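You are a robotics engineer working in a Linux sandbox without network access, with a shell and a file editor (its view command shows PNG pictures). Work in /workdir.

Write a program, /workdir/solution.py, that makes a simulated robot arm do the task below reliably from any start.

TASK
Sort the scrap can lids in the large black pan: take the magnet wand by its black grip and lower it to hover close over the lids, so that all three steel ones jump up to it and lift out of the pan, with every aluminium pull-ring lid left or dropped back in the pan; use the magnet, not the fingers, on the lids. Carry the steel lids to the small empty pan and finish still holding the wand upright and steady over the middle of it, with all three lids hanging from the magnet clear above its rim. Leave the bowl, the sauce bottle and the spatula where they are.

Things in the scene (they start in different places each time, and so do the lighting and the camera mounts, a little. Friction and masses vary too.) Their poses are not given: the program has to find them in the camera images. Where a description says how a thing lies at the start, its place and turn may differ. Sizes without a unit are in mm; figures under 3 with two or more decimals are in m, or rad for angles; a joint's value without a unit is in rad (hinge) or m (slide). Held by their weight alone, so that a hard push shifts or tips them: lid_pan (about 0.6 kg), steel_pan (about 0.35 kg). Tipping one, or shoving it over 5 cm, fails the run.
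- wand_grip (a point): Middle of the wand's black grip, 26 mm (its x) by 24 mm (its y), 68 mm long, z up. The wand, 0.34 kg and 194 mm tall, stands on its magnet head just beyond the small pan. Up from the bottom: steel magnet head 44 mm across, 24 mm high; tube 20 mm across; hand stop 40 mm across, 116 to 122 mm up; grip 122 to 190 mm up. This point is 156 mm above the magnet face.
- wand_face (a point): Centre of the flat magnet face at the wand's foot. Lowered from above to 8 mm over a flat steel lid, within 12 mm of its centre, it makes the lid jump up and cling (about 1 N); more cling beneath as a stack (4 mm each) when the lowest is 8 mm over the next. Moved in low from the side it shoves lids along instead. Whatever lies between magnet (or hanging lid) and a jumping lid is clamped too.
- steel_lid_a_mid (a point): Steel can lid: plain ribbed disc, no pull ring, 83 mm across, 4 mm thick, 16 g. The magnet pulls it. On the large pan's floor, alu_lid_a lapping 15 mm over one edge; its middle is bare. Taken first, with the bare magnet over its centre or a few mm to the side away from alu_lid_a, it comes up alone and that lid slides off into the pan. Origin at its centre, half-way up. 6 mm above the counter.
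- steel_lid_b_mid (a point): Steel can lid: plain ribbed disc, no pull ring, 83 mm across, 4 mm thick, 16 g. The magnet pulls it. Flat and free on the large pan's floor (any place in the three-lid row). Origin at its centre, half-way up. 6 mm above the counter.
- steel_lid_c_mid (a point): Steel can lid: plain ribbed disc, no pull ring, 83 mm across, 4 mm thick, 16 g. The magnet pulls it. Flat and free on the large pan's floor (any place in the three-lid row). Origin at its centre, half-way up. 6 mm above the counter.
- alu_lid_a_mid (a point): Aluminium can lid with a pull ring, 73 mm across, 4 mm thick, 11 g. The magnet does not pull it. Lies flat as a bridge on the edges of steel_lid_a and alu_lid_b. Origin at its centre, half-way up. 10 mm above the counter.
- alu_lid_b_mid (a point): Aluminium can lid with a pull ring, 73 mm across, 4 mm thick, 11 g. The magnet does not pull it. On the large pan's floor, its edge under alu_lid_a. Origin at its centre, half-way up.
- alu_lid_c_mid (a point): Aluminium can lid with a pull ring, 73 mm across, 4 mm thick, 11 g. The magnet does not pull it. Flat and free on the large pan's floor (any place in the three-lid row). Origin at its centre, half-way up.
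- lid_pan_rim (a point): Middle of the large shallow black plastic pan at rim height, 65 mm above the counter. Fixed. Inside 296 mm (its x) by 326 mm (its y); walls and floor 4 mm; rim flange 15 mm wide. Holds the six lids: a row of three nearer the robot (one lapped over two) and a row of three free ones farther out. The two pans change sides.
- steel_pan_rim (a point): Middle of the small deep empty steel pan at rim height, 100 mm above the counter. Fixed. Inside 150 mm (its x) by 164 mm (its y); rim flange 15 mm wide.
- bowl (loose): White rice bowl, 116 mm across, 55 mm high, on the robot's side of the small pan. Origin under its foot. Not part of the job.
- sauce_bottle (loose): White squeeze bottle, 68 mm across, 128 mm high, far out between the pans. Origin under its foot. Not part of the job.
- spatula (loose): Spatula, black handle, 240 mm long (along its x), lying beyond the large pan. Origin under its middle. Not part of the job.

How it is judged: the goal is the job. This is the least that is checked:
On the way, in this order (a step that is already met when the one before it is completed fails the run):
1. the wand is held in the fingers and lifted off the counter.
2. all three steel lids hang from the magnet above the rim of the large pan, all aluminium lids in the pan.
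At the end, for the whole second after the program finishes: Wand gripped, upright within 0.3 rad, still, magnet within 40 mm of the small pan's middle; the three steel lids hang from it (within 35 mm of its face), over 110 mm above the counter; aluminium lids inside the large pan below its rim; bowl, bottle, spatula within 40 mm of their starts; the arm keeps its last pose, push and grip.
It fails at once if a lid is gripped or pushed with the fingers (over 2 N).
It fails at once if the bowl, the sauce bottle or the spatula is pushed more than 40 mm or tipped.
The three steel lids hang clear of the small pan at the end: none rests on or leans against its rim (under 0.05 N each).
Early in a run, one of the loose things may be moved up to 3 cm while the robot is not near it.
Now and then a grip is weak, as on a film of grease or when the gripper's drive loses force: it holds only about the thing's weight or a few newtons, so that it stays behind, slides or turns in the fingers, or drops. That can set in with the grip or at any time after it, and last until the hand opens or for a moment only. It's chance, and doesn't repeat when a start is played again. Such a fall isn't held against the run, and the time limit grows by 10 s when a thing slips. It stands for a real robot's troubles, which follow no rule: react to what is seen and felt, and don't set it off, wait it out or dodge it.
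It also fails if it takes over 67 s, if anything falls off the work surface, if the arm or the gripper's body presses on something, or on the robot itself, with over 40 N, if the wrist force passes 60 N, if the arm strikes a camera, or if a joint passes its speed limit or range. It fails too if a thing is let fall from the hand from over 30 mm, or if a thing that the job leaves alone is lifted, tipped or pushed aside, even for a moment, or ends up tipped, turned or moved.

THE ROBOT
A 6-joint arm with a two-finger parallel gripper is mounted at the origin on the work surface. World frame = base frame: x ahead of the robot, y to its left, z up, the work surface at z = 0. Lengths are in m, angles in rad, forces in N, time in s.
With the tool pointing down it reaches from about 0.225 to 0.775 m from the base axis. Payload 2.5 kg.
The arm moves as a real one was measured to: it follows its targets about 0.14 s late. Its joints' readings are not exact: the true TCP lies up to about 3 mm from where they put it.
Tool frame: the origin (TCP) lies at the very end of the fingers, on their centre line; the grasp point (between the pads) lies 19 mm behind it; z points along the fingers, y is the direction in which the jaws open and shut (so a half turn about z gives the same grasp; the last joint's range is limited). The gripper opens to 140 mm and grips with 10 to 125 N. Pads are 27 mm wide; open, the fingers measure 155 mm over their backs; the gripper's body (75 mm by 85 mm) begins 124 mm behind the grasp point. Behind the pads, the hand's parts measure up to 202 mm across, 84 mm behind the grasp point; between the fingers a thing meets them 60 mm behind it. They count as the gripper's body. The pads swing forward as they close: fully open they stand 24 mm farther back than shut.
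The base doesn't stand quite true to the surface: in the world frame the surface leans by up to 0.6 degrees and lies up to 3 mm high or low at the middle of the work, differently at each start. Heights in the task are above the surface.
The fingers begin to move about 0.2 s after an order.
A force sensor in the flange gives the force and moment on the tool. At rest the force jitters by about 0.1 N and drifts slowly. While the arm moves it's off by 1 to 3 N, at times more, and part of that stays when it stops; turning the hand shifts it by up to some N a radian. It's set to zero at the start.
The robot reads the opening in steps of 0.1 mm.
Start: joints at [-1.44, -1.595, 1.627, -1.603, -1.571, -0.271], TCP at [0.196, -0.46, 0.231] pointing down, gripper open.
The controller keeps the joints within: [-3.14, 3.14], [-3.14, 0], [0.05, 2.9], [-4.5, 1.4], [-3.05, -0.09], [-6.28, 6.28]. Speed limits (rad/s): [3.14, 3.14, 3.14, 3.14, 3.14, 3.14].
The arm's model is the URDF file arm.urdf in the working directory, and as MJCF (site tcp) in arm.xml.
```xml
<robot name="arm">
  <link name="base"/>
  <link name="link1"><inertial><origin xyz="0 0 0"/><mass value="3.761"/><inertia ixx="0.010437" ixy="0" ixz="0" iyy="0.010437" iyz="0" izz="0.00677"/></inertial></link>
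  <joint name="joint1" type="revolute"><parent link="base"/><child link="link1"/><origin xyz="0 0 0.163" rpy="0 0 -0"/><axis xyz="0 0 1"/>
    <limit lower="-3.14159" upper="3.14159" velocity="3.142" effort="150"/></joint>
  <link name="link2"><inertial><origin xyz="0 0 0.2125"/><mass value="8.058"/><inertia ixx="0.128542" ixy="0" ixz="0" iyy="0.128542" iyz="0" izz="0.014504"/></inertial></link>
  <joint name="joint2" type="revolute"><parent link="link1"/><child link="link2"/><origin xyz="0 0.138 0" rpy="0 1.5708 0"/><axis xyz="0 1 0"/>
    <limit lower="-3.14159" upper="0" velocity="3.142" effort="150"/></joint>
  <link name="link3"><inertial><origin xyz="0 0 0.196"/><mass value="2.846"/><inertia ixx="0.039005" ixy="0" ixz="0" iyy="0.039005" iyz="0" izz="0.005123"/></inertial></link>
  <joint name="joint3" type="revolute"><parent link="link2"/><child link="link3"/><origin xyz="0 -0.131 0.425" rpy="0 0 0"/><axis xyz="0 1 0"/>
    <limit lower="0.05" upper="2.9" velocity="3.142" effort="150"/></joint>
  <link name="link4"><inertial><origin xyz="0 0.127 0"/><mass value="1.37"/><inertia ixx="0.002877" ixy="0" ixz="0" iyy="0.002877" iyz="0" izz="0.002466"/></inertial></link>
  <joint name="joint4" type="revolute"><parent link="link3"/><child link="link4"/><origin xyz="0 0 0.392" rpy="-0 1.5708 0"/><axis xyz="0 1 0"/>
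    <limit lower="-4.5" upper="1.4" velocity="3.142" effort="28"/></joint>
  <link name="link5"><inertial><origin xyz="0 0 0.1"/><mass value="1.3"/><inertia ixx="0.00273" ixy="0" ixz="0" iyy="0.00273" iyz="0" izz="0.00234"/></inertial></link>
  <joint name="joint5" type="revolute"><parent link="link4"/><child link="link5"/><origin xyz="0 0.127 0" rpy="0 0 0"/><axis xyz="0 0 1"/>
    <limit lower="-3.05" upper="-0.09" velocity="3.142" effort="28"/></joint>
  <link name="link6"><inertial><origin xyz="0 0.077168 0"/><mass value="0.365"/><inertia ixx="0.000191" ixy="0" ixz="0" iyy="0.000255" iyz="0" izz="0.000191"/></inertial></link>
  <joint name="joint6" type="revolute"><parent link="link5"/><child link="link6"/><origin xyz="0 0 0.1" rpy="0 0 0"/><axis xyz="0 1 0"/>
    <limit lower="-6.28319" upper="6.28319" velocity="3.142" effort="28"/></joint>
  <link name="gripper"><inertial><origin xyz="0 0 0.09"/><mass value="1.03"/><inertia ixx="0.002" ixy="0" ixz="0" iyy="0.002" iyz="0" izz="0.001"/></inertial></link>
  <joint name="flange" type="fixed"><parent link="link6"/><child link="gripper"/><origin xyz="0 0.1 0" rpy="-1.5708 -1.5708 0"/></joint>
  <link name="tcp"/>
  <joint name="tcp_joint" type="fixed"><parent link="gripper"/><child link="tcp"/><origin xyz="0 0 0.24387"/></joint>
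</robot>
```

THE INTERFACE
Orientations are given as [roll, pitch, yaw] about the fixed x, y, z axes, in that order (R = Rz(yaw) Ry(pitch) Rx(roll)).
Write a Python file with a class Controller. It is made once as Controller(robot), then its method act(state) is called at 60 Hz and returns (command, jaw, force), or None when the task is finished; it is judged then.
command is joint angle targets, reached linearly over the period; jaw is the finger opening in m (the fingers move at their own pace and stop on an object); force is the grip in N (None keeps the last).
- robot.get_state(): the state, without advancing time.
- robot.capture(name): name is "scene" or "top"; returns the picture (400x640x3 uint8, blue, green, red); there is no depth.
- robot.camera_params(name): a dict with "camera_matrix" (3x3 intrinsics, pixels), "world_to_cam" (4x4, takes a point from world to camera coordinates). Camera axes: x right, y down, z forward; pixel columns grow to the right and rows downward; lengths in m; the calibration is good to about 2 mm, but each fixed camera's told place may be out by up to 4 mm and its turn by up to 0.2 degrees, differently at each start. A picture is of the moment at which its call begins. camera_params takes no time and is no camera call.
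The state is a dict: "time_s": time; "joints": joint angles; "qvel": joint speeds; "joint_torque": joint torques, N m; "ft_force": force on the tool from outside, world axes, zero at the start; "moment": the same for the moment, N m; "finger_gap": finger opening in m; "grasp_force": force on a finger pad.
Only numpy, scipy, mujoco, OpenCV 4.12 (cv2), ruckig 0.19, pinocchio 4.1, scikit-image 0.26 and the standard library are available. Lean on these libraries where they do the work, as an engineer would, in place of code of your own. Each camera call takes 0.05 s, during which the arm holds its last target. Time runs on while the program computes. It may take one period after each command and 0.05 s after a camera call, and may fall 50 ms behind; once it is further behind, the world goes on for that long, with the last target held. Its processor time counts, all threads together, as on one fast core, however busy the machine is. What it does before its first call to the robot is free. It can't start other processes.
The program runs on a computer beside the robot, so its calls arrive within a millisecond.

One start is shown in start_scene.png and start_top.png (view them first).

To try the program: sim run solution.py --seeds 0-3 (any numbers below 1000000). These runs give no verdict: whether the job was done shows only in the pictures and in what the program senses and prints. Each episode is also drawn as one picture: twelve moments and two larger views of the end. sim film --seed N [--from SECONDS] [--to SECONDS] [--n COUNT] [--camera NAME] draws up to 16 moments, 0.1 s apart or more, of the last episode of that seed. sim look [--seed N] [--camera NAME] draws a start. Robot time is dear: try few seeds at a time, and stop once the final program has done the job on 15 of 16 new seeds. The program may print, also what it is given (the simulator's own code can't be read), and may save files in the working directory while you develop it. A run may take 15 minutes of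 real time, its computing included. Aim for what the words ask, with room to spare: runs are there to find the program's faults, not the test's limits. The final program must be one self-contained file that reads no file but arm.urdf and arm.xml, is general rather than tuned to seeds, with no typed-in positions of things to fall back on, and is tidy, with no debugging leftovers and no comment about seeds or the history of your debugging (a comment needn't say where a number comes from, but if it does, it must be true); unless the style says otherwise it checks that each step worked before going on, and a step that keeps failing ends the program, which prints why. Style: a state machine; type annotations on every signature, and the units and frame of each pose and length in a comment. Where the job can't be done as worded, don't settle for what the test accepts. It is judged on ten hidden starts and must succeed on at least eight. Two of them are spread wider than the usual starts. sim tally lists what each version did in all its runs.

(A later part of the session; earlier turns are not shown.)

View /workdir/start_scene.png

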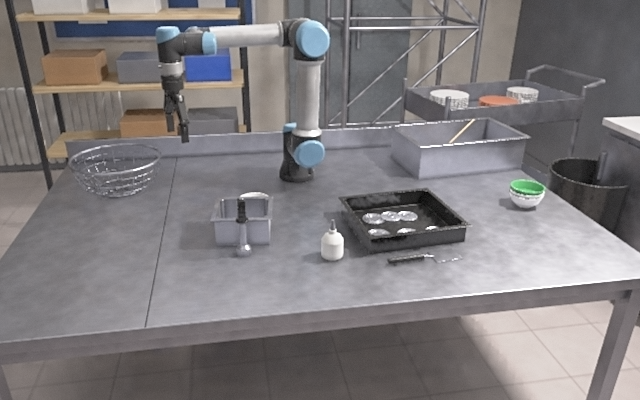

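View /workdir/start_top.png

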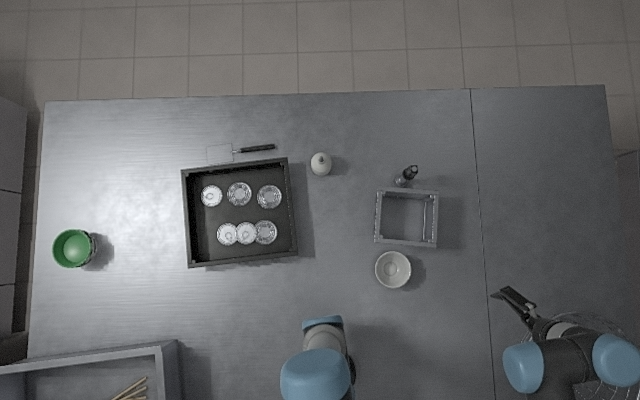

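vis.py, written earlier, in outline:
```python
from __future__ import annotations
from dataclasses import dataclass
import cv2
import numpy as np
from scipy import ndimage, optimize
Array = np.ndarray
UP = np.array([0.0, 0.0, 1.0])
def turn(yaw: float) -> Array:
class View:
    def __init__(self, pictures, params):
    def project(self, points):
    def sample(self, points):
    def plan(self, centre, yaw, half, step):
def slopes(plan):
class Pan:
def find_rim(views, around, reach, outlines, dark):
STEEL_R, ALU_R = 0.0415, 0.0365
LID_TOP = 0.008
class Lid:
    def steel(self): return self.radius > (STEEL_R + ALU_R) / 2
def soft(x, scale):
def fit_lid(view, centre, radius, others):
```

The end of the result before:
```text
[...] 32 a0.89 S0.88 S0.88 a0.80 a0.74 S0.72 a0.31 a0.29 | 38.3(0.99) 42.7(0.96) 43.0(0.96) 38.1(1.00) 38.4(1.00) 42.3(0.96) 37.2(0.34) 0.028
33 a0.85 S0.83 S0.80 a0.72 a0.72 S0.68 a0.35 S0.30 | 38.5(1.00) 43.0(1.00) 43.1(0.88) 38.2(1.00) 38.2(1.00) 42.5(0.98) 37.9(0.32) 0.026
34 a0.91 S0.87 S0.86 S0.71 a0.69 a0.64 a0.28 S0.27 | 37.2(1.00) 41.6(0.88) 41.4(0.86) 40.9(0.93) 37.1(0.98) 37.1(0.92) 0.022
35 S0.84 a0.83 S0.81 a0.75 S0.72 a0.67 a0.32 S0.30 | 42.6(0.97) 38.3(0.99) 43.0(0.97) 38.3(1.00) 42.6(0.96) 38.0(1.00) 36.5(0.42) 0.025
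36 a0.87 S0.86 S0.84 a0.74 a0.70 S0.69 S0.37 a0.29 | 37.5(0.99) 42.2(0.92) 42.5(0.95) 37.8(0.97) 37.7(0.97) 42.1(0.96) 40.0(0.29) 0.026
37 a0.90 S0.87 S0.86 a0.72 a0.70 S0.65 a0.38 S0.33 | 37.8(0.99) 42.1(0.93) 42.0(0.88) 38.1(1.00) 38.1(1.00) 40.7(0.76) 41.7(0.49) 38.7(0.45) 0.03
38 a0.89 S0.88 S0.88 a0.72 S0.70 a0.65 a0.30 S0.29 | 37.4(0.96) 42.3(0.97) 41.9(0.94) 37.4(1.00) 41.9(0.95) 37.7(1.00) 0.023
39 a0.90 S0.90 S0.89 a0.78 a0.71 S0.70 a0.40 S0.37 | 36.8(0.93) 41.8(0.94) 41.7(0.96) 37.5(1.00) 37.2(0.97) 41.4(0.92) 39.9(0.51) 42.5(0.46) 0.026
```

```bash
cd /workdir; cat >> vis.py <<'E'

def cylinder(radius, low, high):
    a = np.linspace(0, 2 * np.pi, 16, endpoint=False)
    return np.array([[radius * np.cos(t), radius * np.sin(t), z] for z in (low, high) for t in a])

GRIP_BOX = np.array([[x, y, z] for x in (-0.013, 0.013) for y in (-0.012, 0.012) for z in (0.122, 0.190)])
# (corners, tone)
WAND_PARTS = [(cylinder(0.022, 0, 0.024), 0), (cylinder(0.010, 0.024, 0.116), 0), (cylinder(0.020, 0.116, 0.122), -1), (GRIP_BOX, -1), (cylinder(0.0095, 0.190, 0.194), 1)]

def outline(view, foot, rot, parts=WAND_PARTS):
    shapes = []
    for corners, tone in parts:
        hull = cv2.convexHull(view.project(foot + corners @ rot.T).astype(np.float32))[:, 0].astype(float)
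        side = np.roll(hull, -1, 0) - hull
        length = np.linalg.norm(side, axis=1) + 1e-9
        shapes.append((hull, side, length, side[:, ::-1] * [1, -1] / length[:, None], tone))
    out = []
    for i, (hull, side, length, normal, tone) in enumerate(shapes):
        ends = np.cumsum(length)
        s = np.arange(0.5, ends[-1], 1.0)
        k = np.searchsorted(ends, s)
        pts = hull[k] + side[k] * (1 - (ends[k] - s) / length[k])[:, None]
        seen = np.ones(len(s), bool)
        for j, (hull2, _, _, normal2, tone2) in enumerate(shapes):
            if j > i or (j < i and tone2 == tone):
                probe = pts + 0.7 * normal[k]
                seen &= (probe @ normal2.T - (hull2 * normal2).sum(1)).max(1) > 0
        out.append(np.column_stack([pts, normal[k], np.full(len(s), tone)])[seen])
    return np.vstack(out)

def match(view, edge, shifts):
    def read(px):
        px = px.astype(np.float32); s = shifts.astype(np.float32)
        return cv2.remap(view.shade, px[:, 0] + s[:, :1], px[:, 1] + s[:, 1:], cv2.INTER_LINEAR, borderMode=cv2.BORDER_REPLICATE)
    d = soft(read(edge[:, :2] - 0.9 * edge[:, 2:4]) - read(edge[:, :2] + 0.9 * edge[:, 2:4]), 0.2)
    tone = edge[:, 4]
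    return (d @ tone + 0.5*np.abs(d) @ (tone == 0)) / (np.abs(tone).sum() + 0.5*(tone == 0).sum())

def rot_z(yaw):
    r = np.eye(3); r[:2, :2] = turn(yaw); return r

def grid(reach, step):
    k = np.arange(-reach, reach + step / 2, step)
    return np.array([[a, b, 0.0] for a in k for b in k])

def scan(views, foot, rot, moves, parts=WAND_PARTS):
    mid = foot + rot[:, 2] * 0.14
    return np.mean([match(v, outline(v, foot, rot, parts), v.project(mid + moves) - v.project(mid)) for v in views], 0)

def find_wand(top, scene, around, reach, yaw):
    best = (-1, None)
    moves = grid(0.03, 0.003)
    allb=[]
    for tile in around + grid(reach, 0.06):
        s_top = scan([top], tile, rot_z(yaw), moves).reshape(21, 21)
        s_scene = scan([scene], tile, rot_z(yaw), moves).reshape(21, 21)
        s = (s_top + ndimage.maximum_filter(s_scene, 5)).ravel() / 2
        k = np.argmax(s); allb.append((s[k], tile+moves[k]))
        if s[k] > best[0]: best = (s[k], tile + moves[k])
    second=max(a for a,p in allb if np.linalg.norm(p-best[1])>0.03)
    foot = best[1]
    moves = grid(0.004, 0.0005)
    yaws = yaw + np.radians(np.arange(-45, 45, 5))
    s = np.array([scan([top], foot, rot_z(a), moves) for a in yaws])
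    prof = s.max(1)
    y = np.angle(np.sum(prof * np.exp(4j * (yaws - yaw)))) / 4 + yaw
    s2 = scan([top], foot, rot_z(y), moves)
    return foot + moves[np.argmax(s2)], y, best[0], second, yaws[np.argmax(prof)], s2.max()
E
cat > t3.py <<'E'
import pickle,time,glob
from vis import *
I=[]
for i in (0,1,2,3,4,5,11,17,21,22,25,28,29,36):
    d=pickle.load(open(f'data/s{i}.pkl','rb'))
    top=View(d['top'],d['top_p']); sc=View(d['scene'],d['scene_p'])
    p=find_rim([top],np.array([.5,0,.065]),np.array([.22,.45]),[(.163,.178)],True)
    s=find_rim([top],np.array([.5,-np.sign(p.centre[1])*.25,.1]),np.array([.25,.25]),[(.075,.082),(.09,.097)],False)
    t=time.time()
    f,y,b,b2,y2,st=find_wand(top,sc,s.centre*[1,1,0],.24,s.yaw)
    t=time.time()-t
    mv=grid(.015,.0005)[:,[2,0,1]]
    ss=scan([sc],f,rot_z(y),mv)
    print(i,f.round(4),'rel',(turn(-s.yaw)@(f-s.centre)[:2]).round(3),'yaw',np.degrees([y-s.yaw,y2-s.yaw]).round(),round(b,2),round(b2,2),round(st,2),round(t,2),'scene',(mv[np.argmax(ss)]*1e3).round(1),ss.max().round(2))
    col=[]
    for v,n,h,ff in((top,'top',20,f),(sc,'scene',36,f+mv[np.argmax(ss)])):
        c=v.project(ff+[0,0,.1]).astype(int); im=cv2.resize(np.clip(np.mean(d[n],0)*1.4,0,255).astype(np.uint8)[c[1]-h:c[1]+h,c[0]-17:c[0]+17],None,fx=8,fy=8,interpolation=cv2.INTER_CUBIC)
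        for e in outline(v,ff,rot_z(y)):
            cv2.circle(im,tuple(((e[:2]-c+[17,h]+.5)*8).astype(int).tolist()),1,[(0,255,0),(255,0,0),(0,0,255)][int(e[4])],-1)
        col.append(im)
    I.append(np.vstack(col))
cv2.imwrite('pics/W.png',np.vstack([np.hstack(I[:7]),np.hstack(I[7:])]))
E
python t3.py
```

View /workdir/pics/W.png

```text
0 [ 0.6322 -0.2753  0.    ] rel [0.137 0.025] yaw [14. 15.] 0.45 0.23 0.62 0.2 scene [ 0.   1.  13.5] 0.44
1 [0.6974 0.0926 0.    ] rel [0.119 0.024] yaw [ -6. -10.] 0.54 0.2 0.7 0.19 scene [ 0.  -5.5 -3. ] 0.46
2 [ 0.6794 -0.1483  0.    ] rel [0.132 0.004] yaw [-1. 10.] 0.49 0.22 0.57 0.2 scene [0.  2.5 1.5] 0.45
3 [0.5733 0.264  0.    ] rel [ 0.119 -0.007] yaw [-2.  0.] 0.46 0.25 0.65 0.2 scene [ 0.   0.5 -2.5] 0.35
4 [0.67  0.236 0.   ] rel [0.137 0.027] yaw [-10.  -5.] 0.47 0.23 0.66 0.19 scene [ 0.  -4.5  9. ] 0.39
5 [0.6807 0.1572 0.    ] rel [0.134 0.022] yaw [-7. -5.] 0.51 0.23 0.66 0.2 scene [ 0.  -2.5  2.5] 0.45
11 [ 0.5538 -0.3339  0.    ] rel [ 0.128 -0.008] yaw [10. 10.] 0.54 0.29 0.63 0.2 scene [ 0.  -5.5 -3.5] 0.52
17 [ 0.5332 -0.3489  0.    ] rel [ 0.129 -0.031] yaw [-2.  0.] 0.38 0.2 0.54 0.19 scene [  0.   -7.5 -10. ] 0.34
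21 [ 0.6839 -0.2277  0.    ] rel [ 0.131 -0.026] yaw [31. 30.] 0.51 0.19 0.62 0.2 scene [ 0.  -4.   9.5] 0.38
22 [0.6056 0.3845 0.    ] rel [0.13  0.006] yaw [-0.  5.] 0.53 0.19 0.59 0.19 scene [ 0.   5.5 -3. ] 0.55
25 [ 0.5309 -0.0812  0.    ] rel [0.123 0.021] yaw [-11. -10.] 0.45 0.23 0.64 0.18 scene [ 0.  -1.  -5.5] 0.39
28 [ 0.7048 -0.0255  0.    ] rel [ 0.133 -0.013] yaw [32. 25.] 0.44 0.2 0.6 0.19 scene [0. 2. 1.] 0.43
29 [ 0.6841 -0.0007  0.    ] rel [0.126 0.024] yaw [26. 25.] 0.45 0.24 0.66 0.19 scene [ 0.   1.5 -3.5] 0.31
36 [ 0.539  -0.3886  0.    ] rel [ 0.124 -0.016] yaw [4. 5.] 0.41 0.2 0.52 0.19 scene [0.  9.5 1. ] 0.38
```

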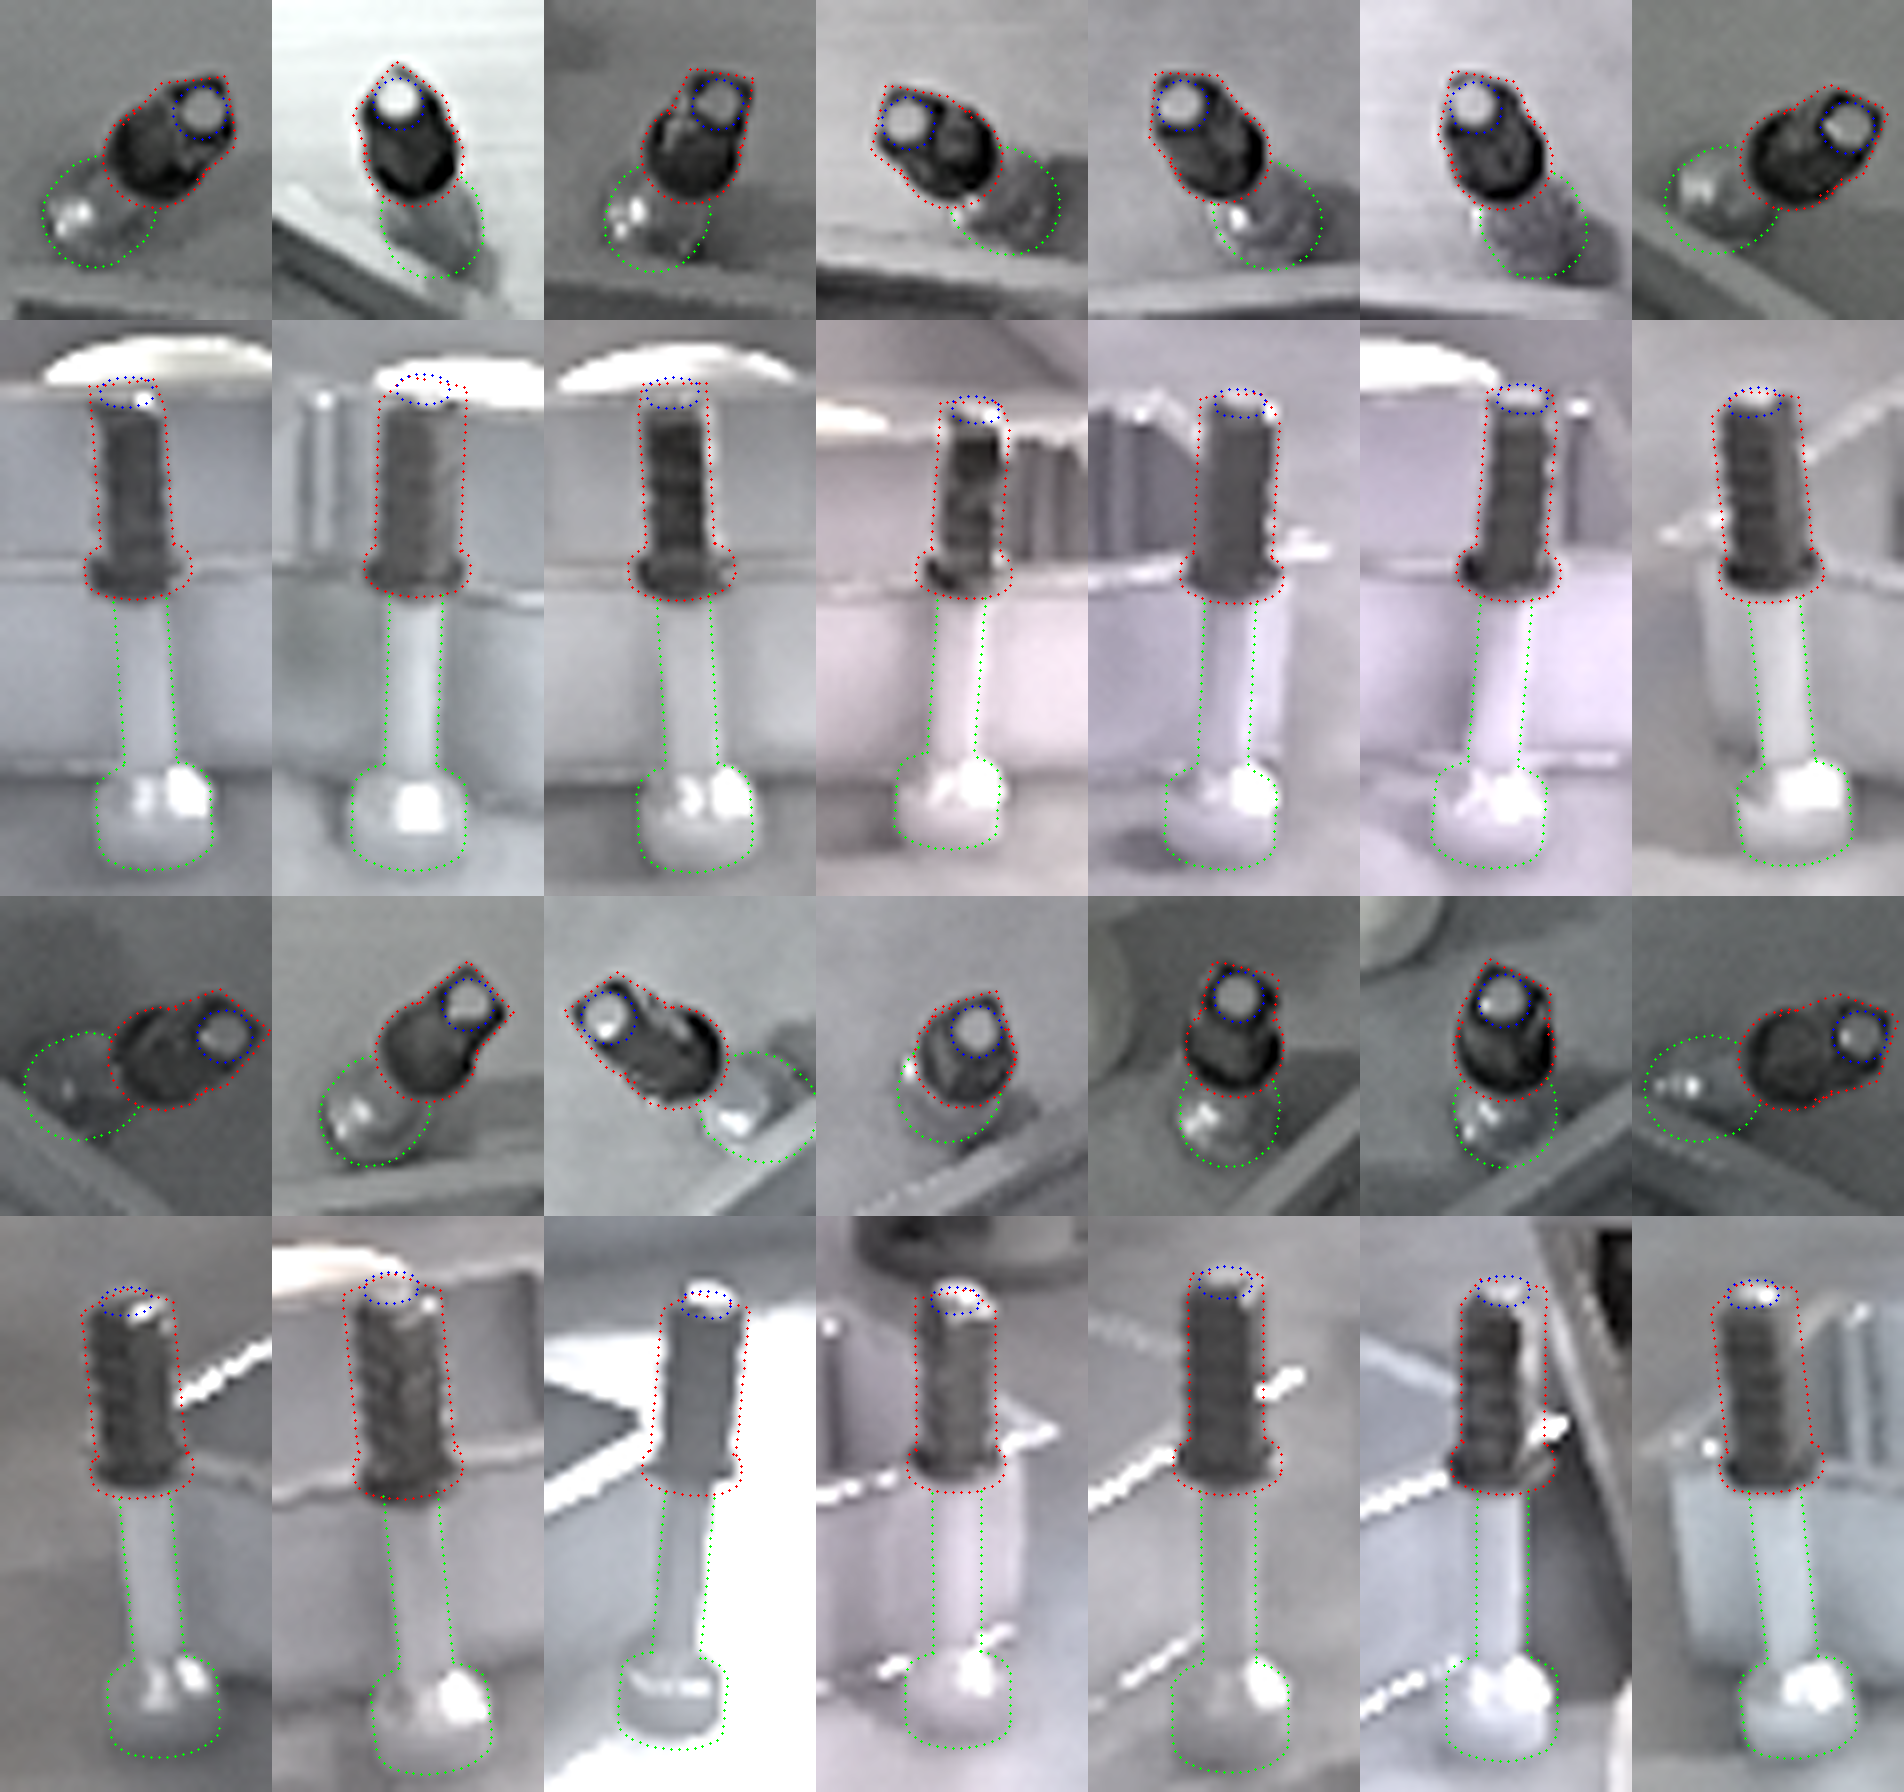

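```bash
cd /workdir; cat vis.py > exp1.py; cat >> exp1.py <<'E'

import mujoco, pickle
from scipy.spatial.transform import Rotation
class Arm:
    def __init__(s):
        s.m=mujoco.MjModel.from_xml_path('arm.xml'); s.d=mujoco.MjData(s.m)
    def fk(s,q):
        s.d.qpos[:]=q; mujoco.mj_kinematics(s.m,s.d); return s.d.site_xpos[0].copy(), s.d.site_xmat[0].reshape(3,3).copy()
    def ik(s,p,R,q):
        q=q.copy(); J=np.zeros((6,6))
        for _ in range(20):
            a,B=s.fk(q); e=np.r_[p-a,Rotation.from_matrix(R@B.T).as_rotvec()]
            if np.abs(e).max()<1e-6: break
            mujoco.mj_comPos(s.m,s.d); mujoco.mj_jacSite(s.m,s.d,J[:3],J[3:],0)
            q+=J.T@np.linalg.solve(J@J.T+1e-6*np.eye(6),e)
        return q
def down(y): return rot_z(y)@np.diag([1.,-1,-1])
class Controller:
    def __init__(s,r):
        s.r=r; s.arm=Arm(); s.g=s.run(); s.log=[]; s.pics=[]; s.jaw=.14; s.f=40; s.tag=''
    def act(s,st):
        s.st=st
        if not s.log: s.q=np.array(st['joints']); s.p,R=s.arm.fk(s.q); s.yaw=np.arctan2(R[1,0],R[0,0]); print('yaw',s.yaw)
        s.log.append((s.tag,st,s.arm.fk(st['joints'])[0],s.p.copy()))
        try: next(s.g)
        except StopIteration:
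            pickle.dump((s.log,s.pics),open('data/e_%03d.pkl'%int(s.big.centre[0]*1000),'wb')); return None
        return s.q,s.jaw,s.f
    def view(s,n,k=1):
        p=[s.r.capture(n) for _ in range(k)]; s.pics.append((s.tag,n,p,s.r.camera_params(n),s.arm.fk(s.st['joints']))); return View(p,s.r.camera_params(n))
    def wait(s,t):
        for _ in range(int(t*60)): yield
    def move(s,p,T,yaw=None,lin=False,guard=None):
        p0,y0=s.p.copy(),s.yaw; yaw=y0 if yaw is None else yaw; n=int(T*60); f0=s.st['ft_force'][2]
        for i in range(1,n+1):
            u=i/n; u=u if lin else u**3*(10-15*u+6*u*u)
            s.p=p0+(np.array(p)-p0)*u; s.yaw=y0+(yaw-y0)*u; s.q=s.arm.ik(s.p,down(s.yaw),s.q); yield
            if guard and s.st['ft_force'][2]-f0>guard:
                s.p=s.arm.fk(s.st['joints'])[0]; s.q=s.arm.ik(s.p,down(s.yaw),s.q); print('touch',s.p); return
    def run(s):
        top,sc=s.view('top',2),s.view('scene',2)
        s.big=p=find_rim([top],np.array([.5,0,.065]),np.array([.22,.45]),[(.163,.178)],True)
        sm=find_rim([top],np.array([.5,-np.sign(p.centre[1])*.25,.1]),np.array([.25,.25]),[(.075,.082),(.09,.097)],False)
        f,y,*_=find_wand(top,sc,sm.centre*[1,1,0],.24,sm.yaw)
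        lids=find_lids(top,p)[0][:6]
        y=(y+np.pi/4)%(np.pi/2)-np.pi/4
        y+=np.pi*np.round((s.yaw+.8-y)/np.pi); print(f,y)
        s.jaw=.07; s.tag='go'
        yield from s.move(f+[0,0,.235],2.2,y); yield from s.move(f+[0,0,.134],1); yield from s.wait(.3)
        s.tag='open'; s.view('scene'); s.view('top')
        s.jaw=0; s.tag='close'; yield from s.wait(1.2); s.view('scene'); s.view('top')
        s.tag='lift'; yield from s.move(f+[0,0,.15],.5);yield from s.wait(.5);s.view('scene'); yield from s.move(f+[0,0,.28],1)
        st=sorted([l for l in lids if l.steel],key=lambda l:l.centre[0])
        for k,l in enumerate(st):
            c=l.centre*[1,1,0]
            if k==0:
                o=min([a for a in lids if a is not l],key=lambda a:np.linalg.norm(a.centre-l.centre)); d=l.centre-o.centre; c=c+.004*d/np.linalg.norm(d)
            s.tag='over'; yield from s.move(c+[0,0,s.p[2]],1.5 if k==0 else 1); 
            yield from s.move(c+[0,0,.134+.008+.004*k+.022],1); yield from s.wait(.5); s.view('scene');s.view('top')
            s.tag=f'down{k}'; yield from s.move(c+[0,0,.134+.008+.004*k-.008],3.5,lin=True,guard=4); yield from s.wait(.4); s.view('scene')
            s.tag='up'; yield from s.move(c+[0,0,.134+.09],1.2); yield from s.wait(.4); s.view('scene');s.view('top')
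        s.tag='carry'; yield from s.move(s.p*[1,1,0]+[0,0,.29],.7); yield from s.move(sm.centre*[1,1,0]+[0,0,.28],2); yield from s.wait(.6); s.view('scene');s.view('top')
E
sim run exp1.py --seeds 0-1; ls data pics | grep -v look
```

```text
seed 0: ran (37.63 s, 0.53 s of it while the program computed)
  peaks (forces smoothed over 0.04 s; joint_speed as a share of its limit): {'wrist_N': 2.41, 'joint_speed': 0.33}
  printed:
    yaw -1.1689403262563156
    [ 0.6322183 -0.2753261  0.       ] 0.1101698102694858
seed 1: ran (34.77 s, 0.55 s of it while the program computed)
  peaks (forces smoothed over 0.04 s; joint_speed as a share of its limit): {'wrist_N': 5.8, 'joint_speed': 0.44}
  printed:
    yaw -1.1690003268043017
    [0.69742539 0.09256349 0.        ] -0.6727126538669427
    touch [ 0.43512581 -0.20708342  0.14342435]
    touch [ 0.56328612 -0.14891921  0.14679627]
    touch [ 0.59430647 -0.34902646  0.15125303]
seed 0 drawn, picture: /workdir/pics/film_16_0.png
seed 1 drawn, picture: /workdir/pics/film_16_1.png
2 run
data:
e_500.pkl
e_507.pkl
s0.pkl
s1.pkl
s11.pkl
s17.pkl
s2.pkl
s21.pkl
s22.pkl
s25.pkl
s28.pkl
s29.pkl
s3.pkl
s36.pkl
s4.pkl
s5.pkl

pics:
A.png
B.png
L.png
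S.png
T.png
W.png
film_16_0.png
film_16_1.png
```

View /workdir/pics/film_16_0.png

View /workdir/pics/film_16_1.png

```bash
cd /workdir; python -c "import matplotlib; print(matplotlib.__version__)"
```

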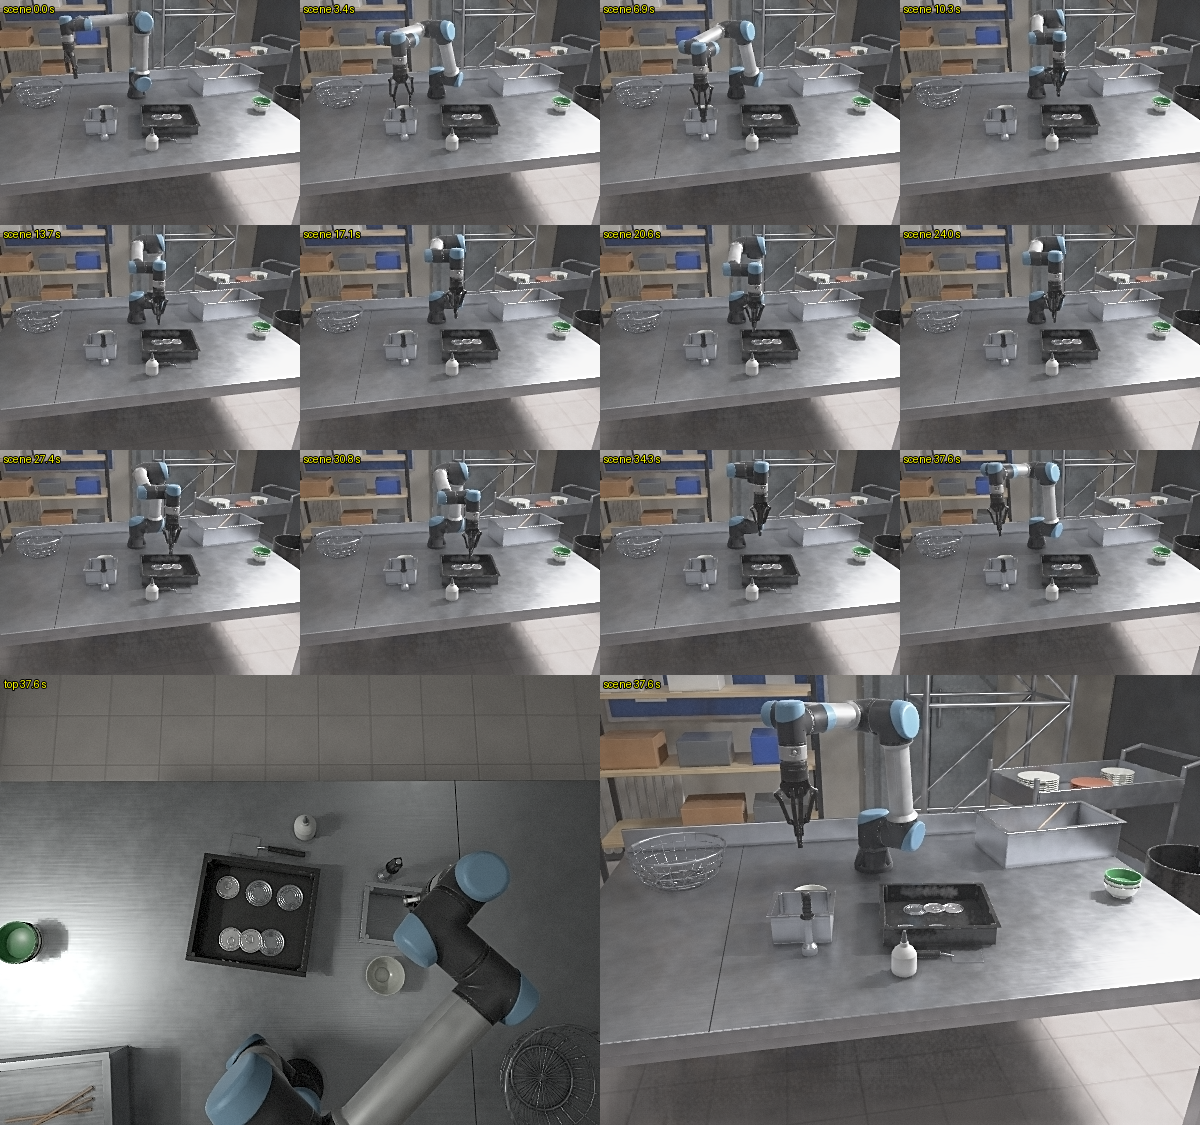

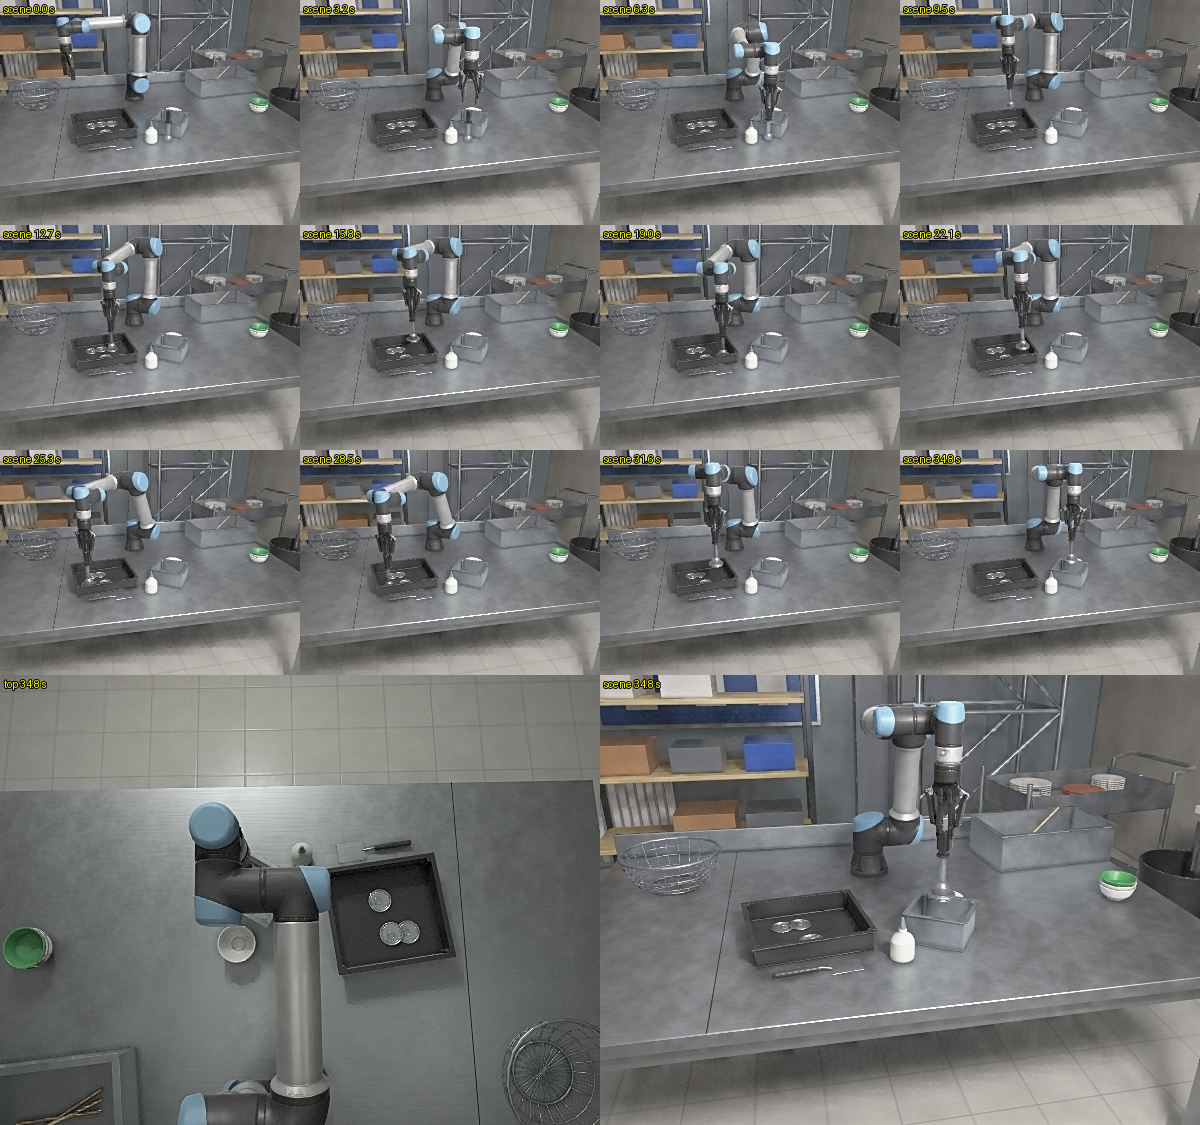

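```text
Traceback (most recent call last):
  File "<string>", line 1, in <module>
    import matplotlib; print(matplotlib.__version__)
    ^^^^^^^^^^^^^^^^^
ModuleNotFoundError: No module named 'matplotlib'
```

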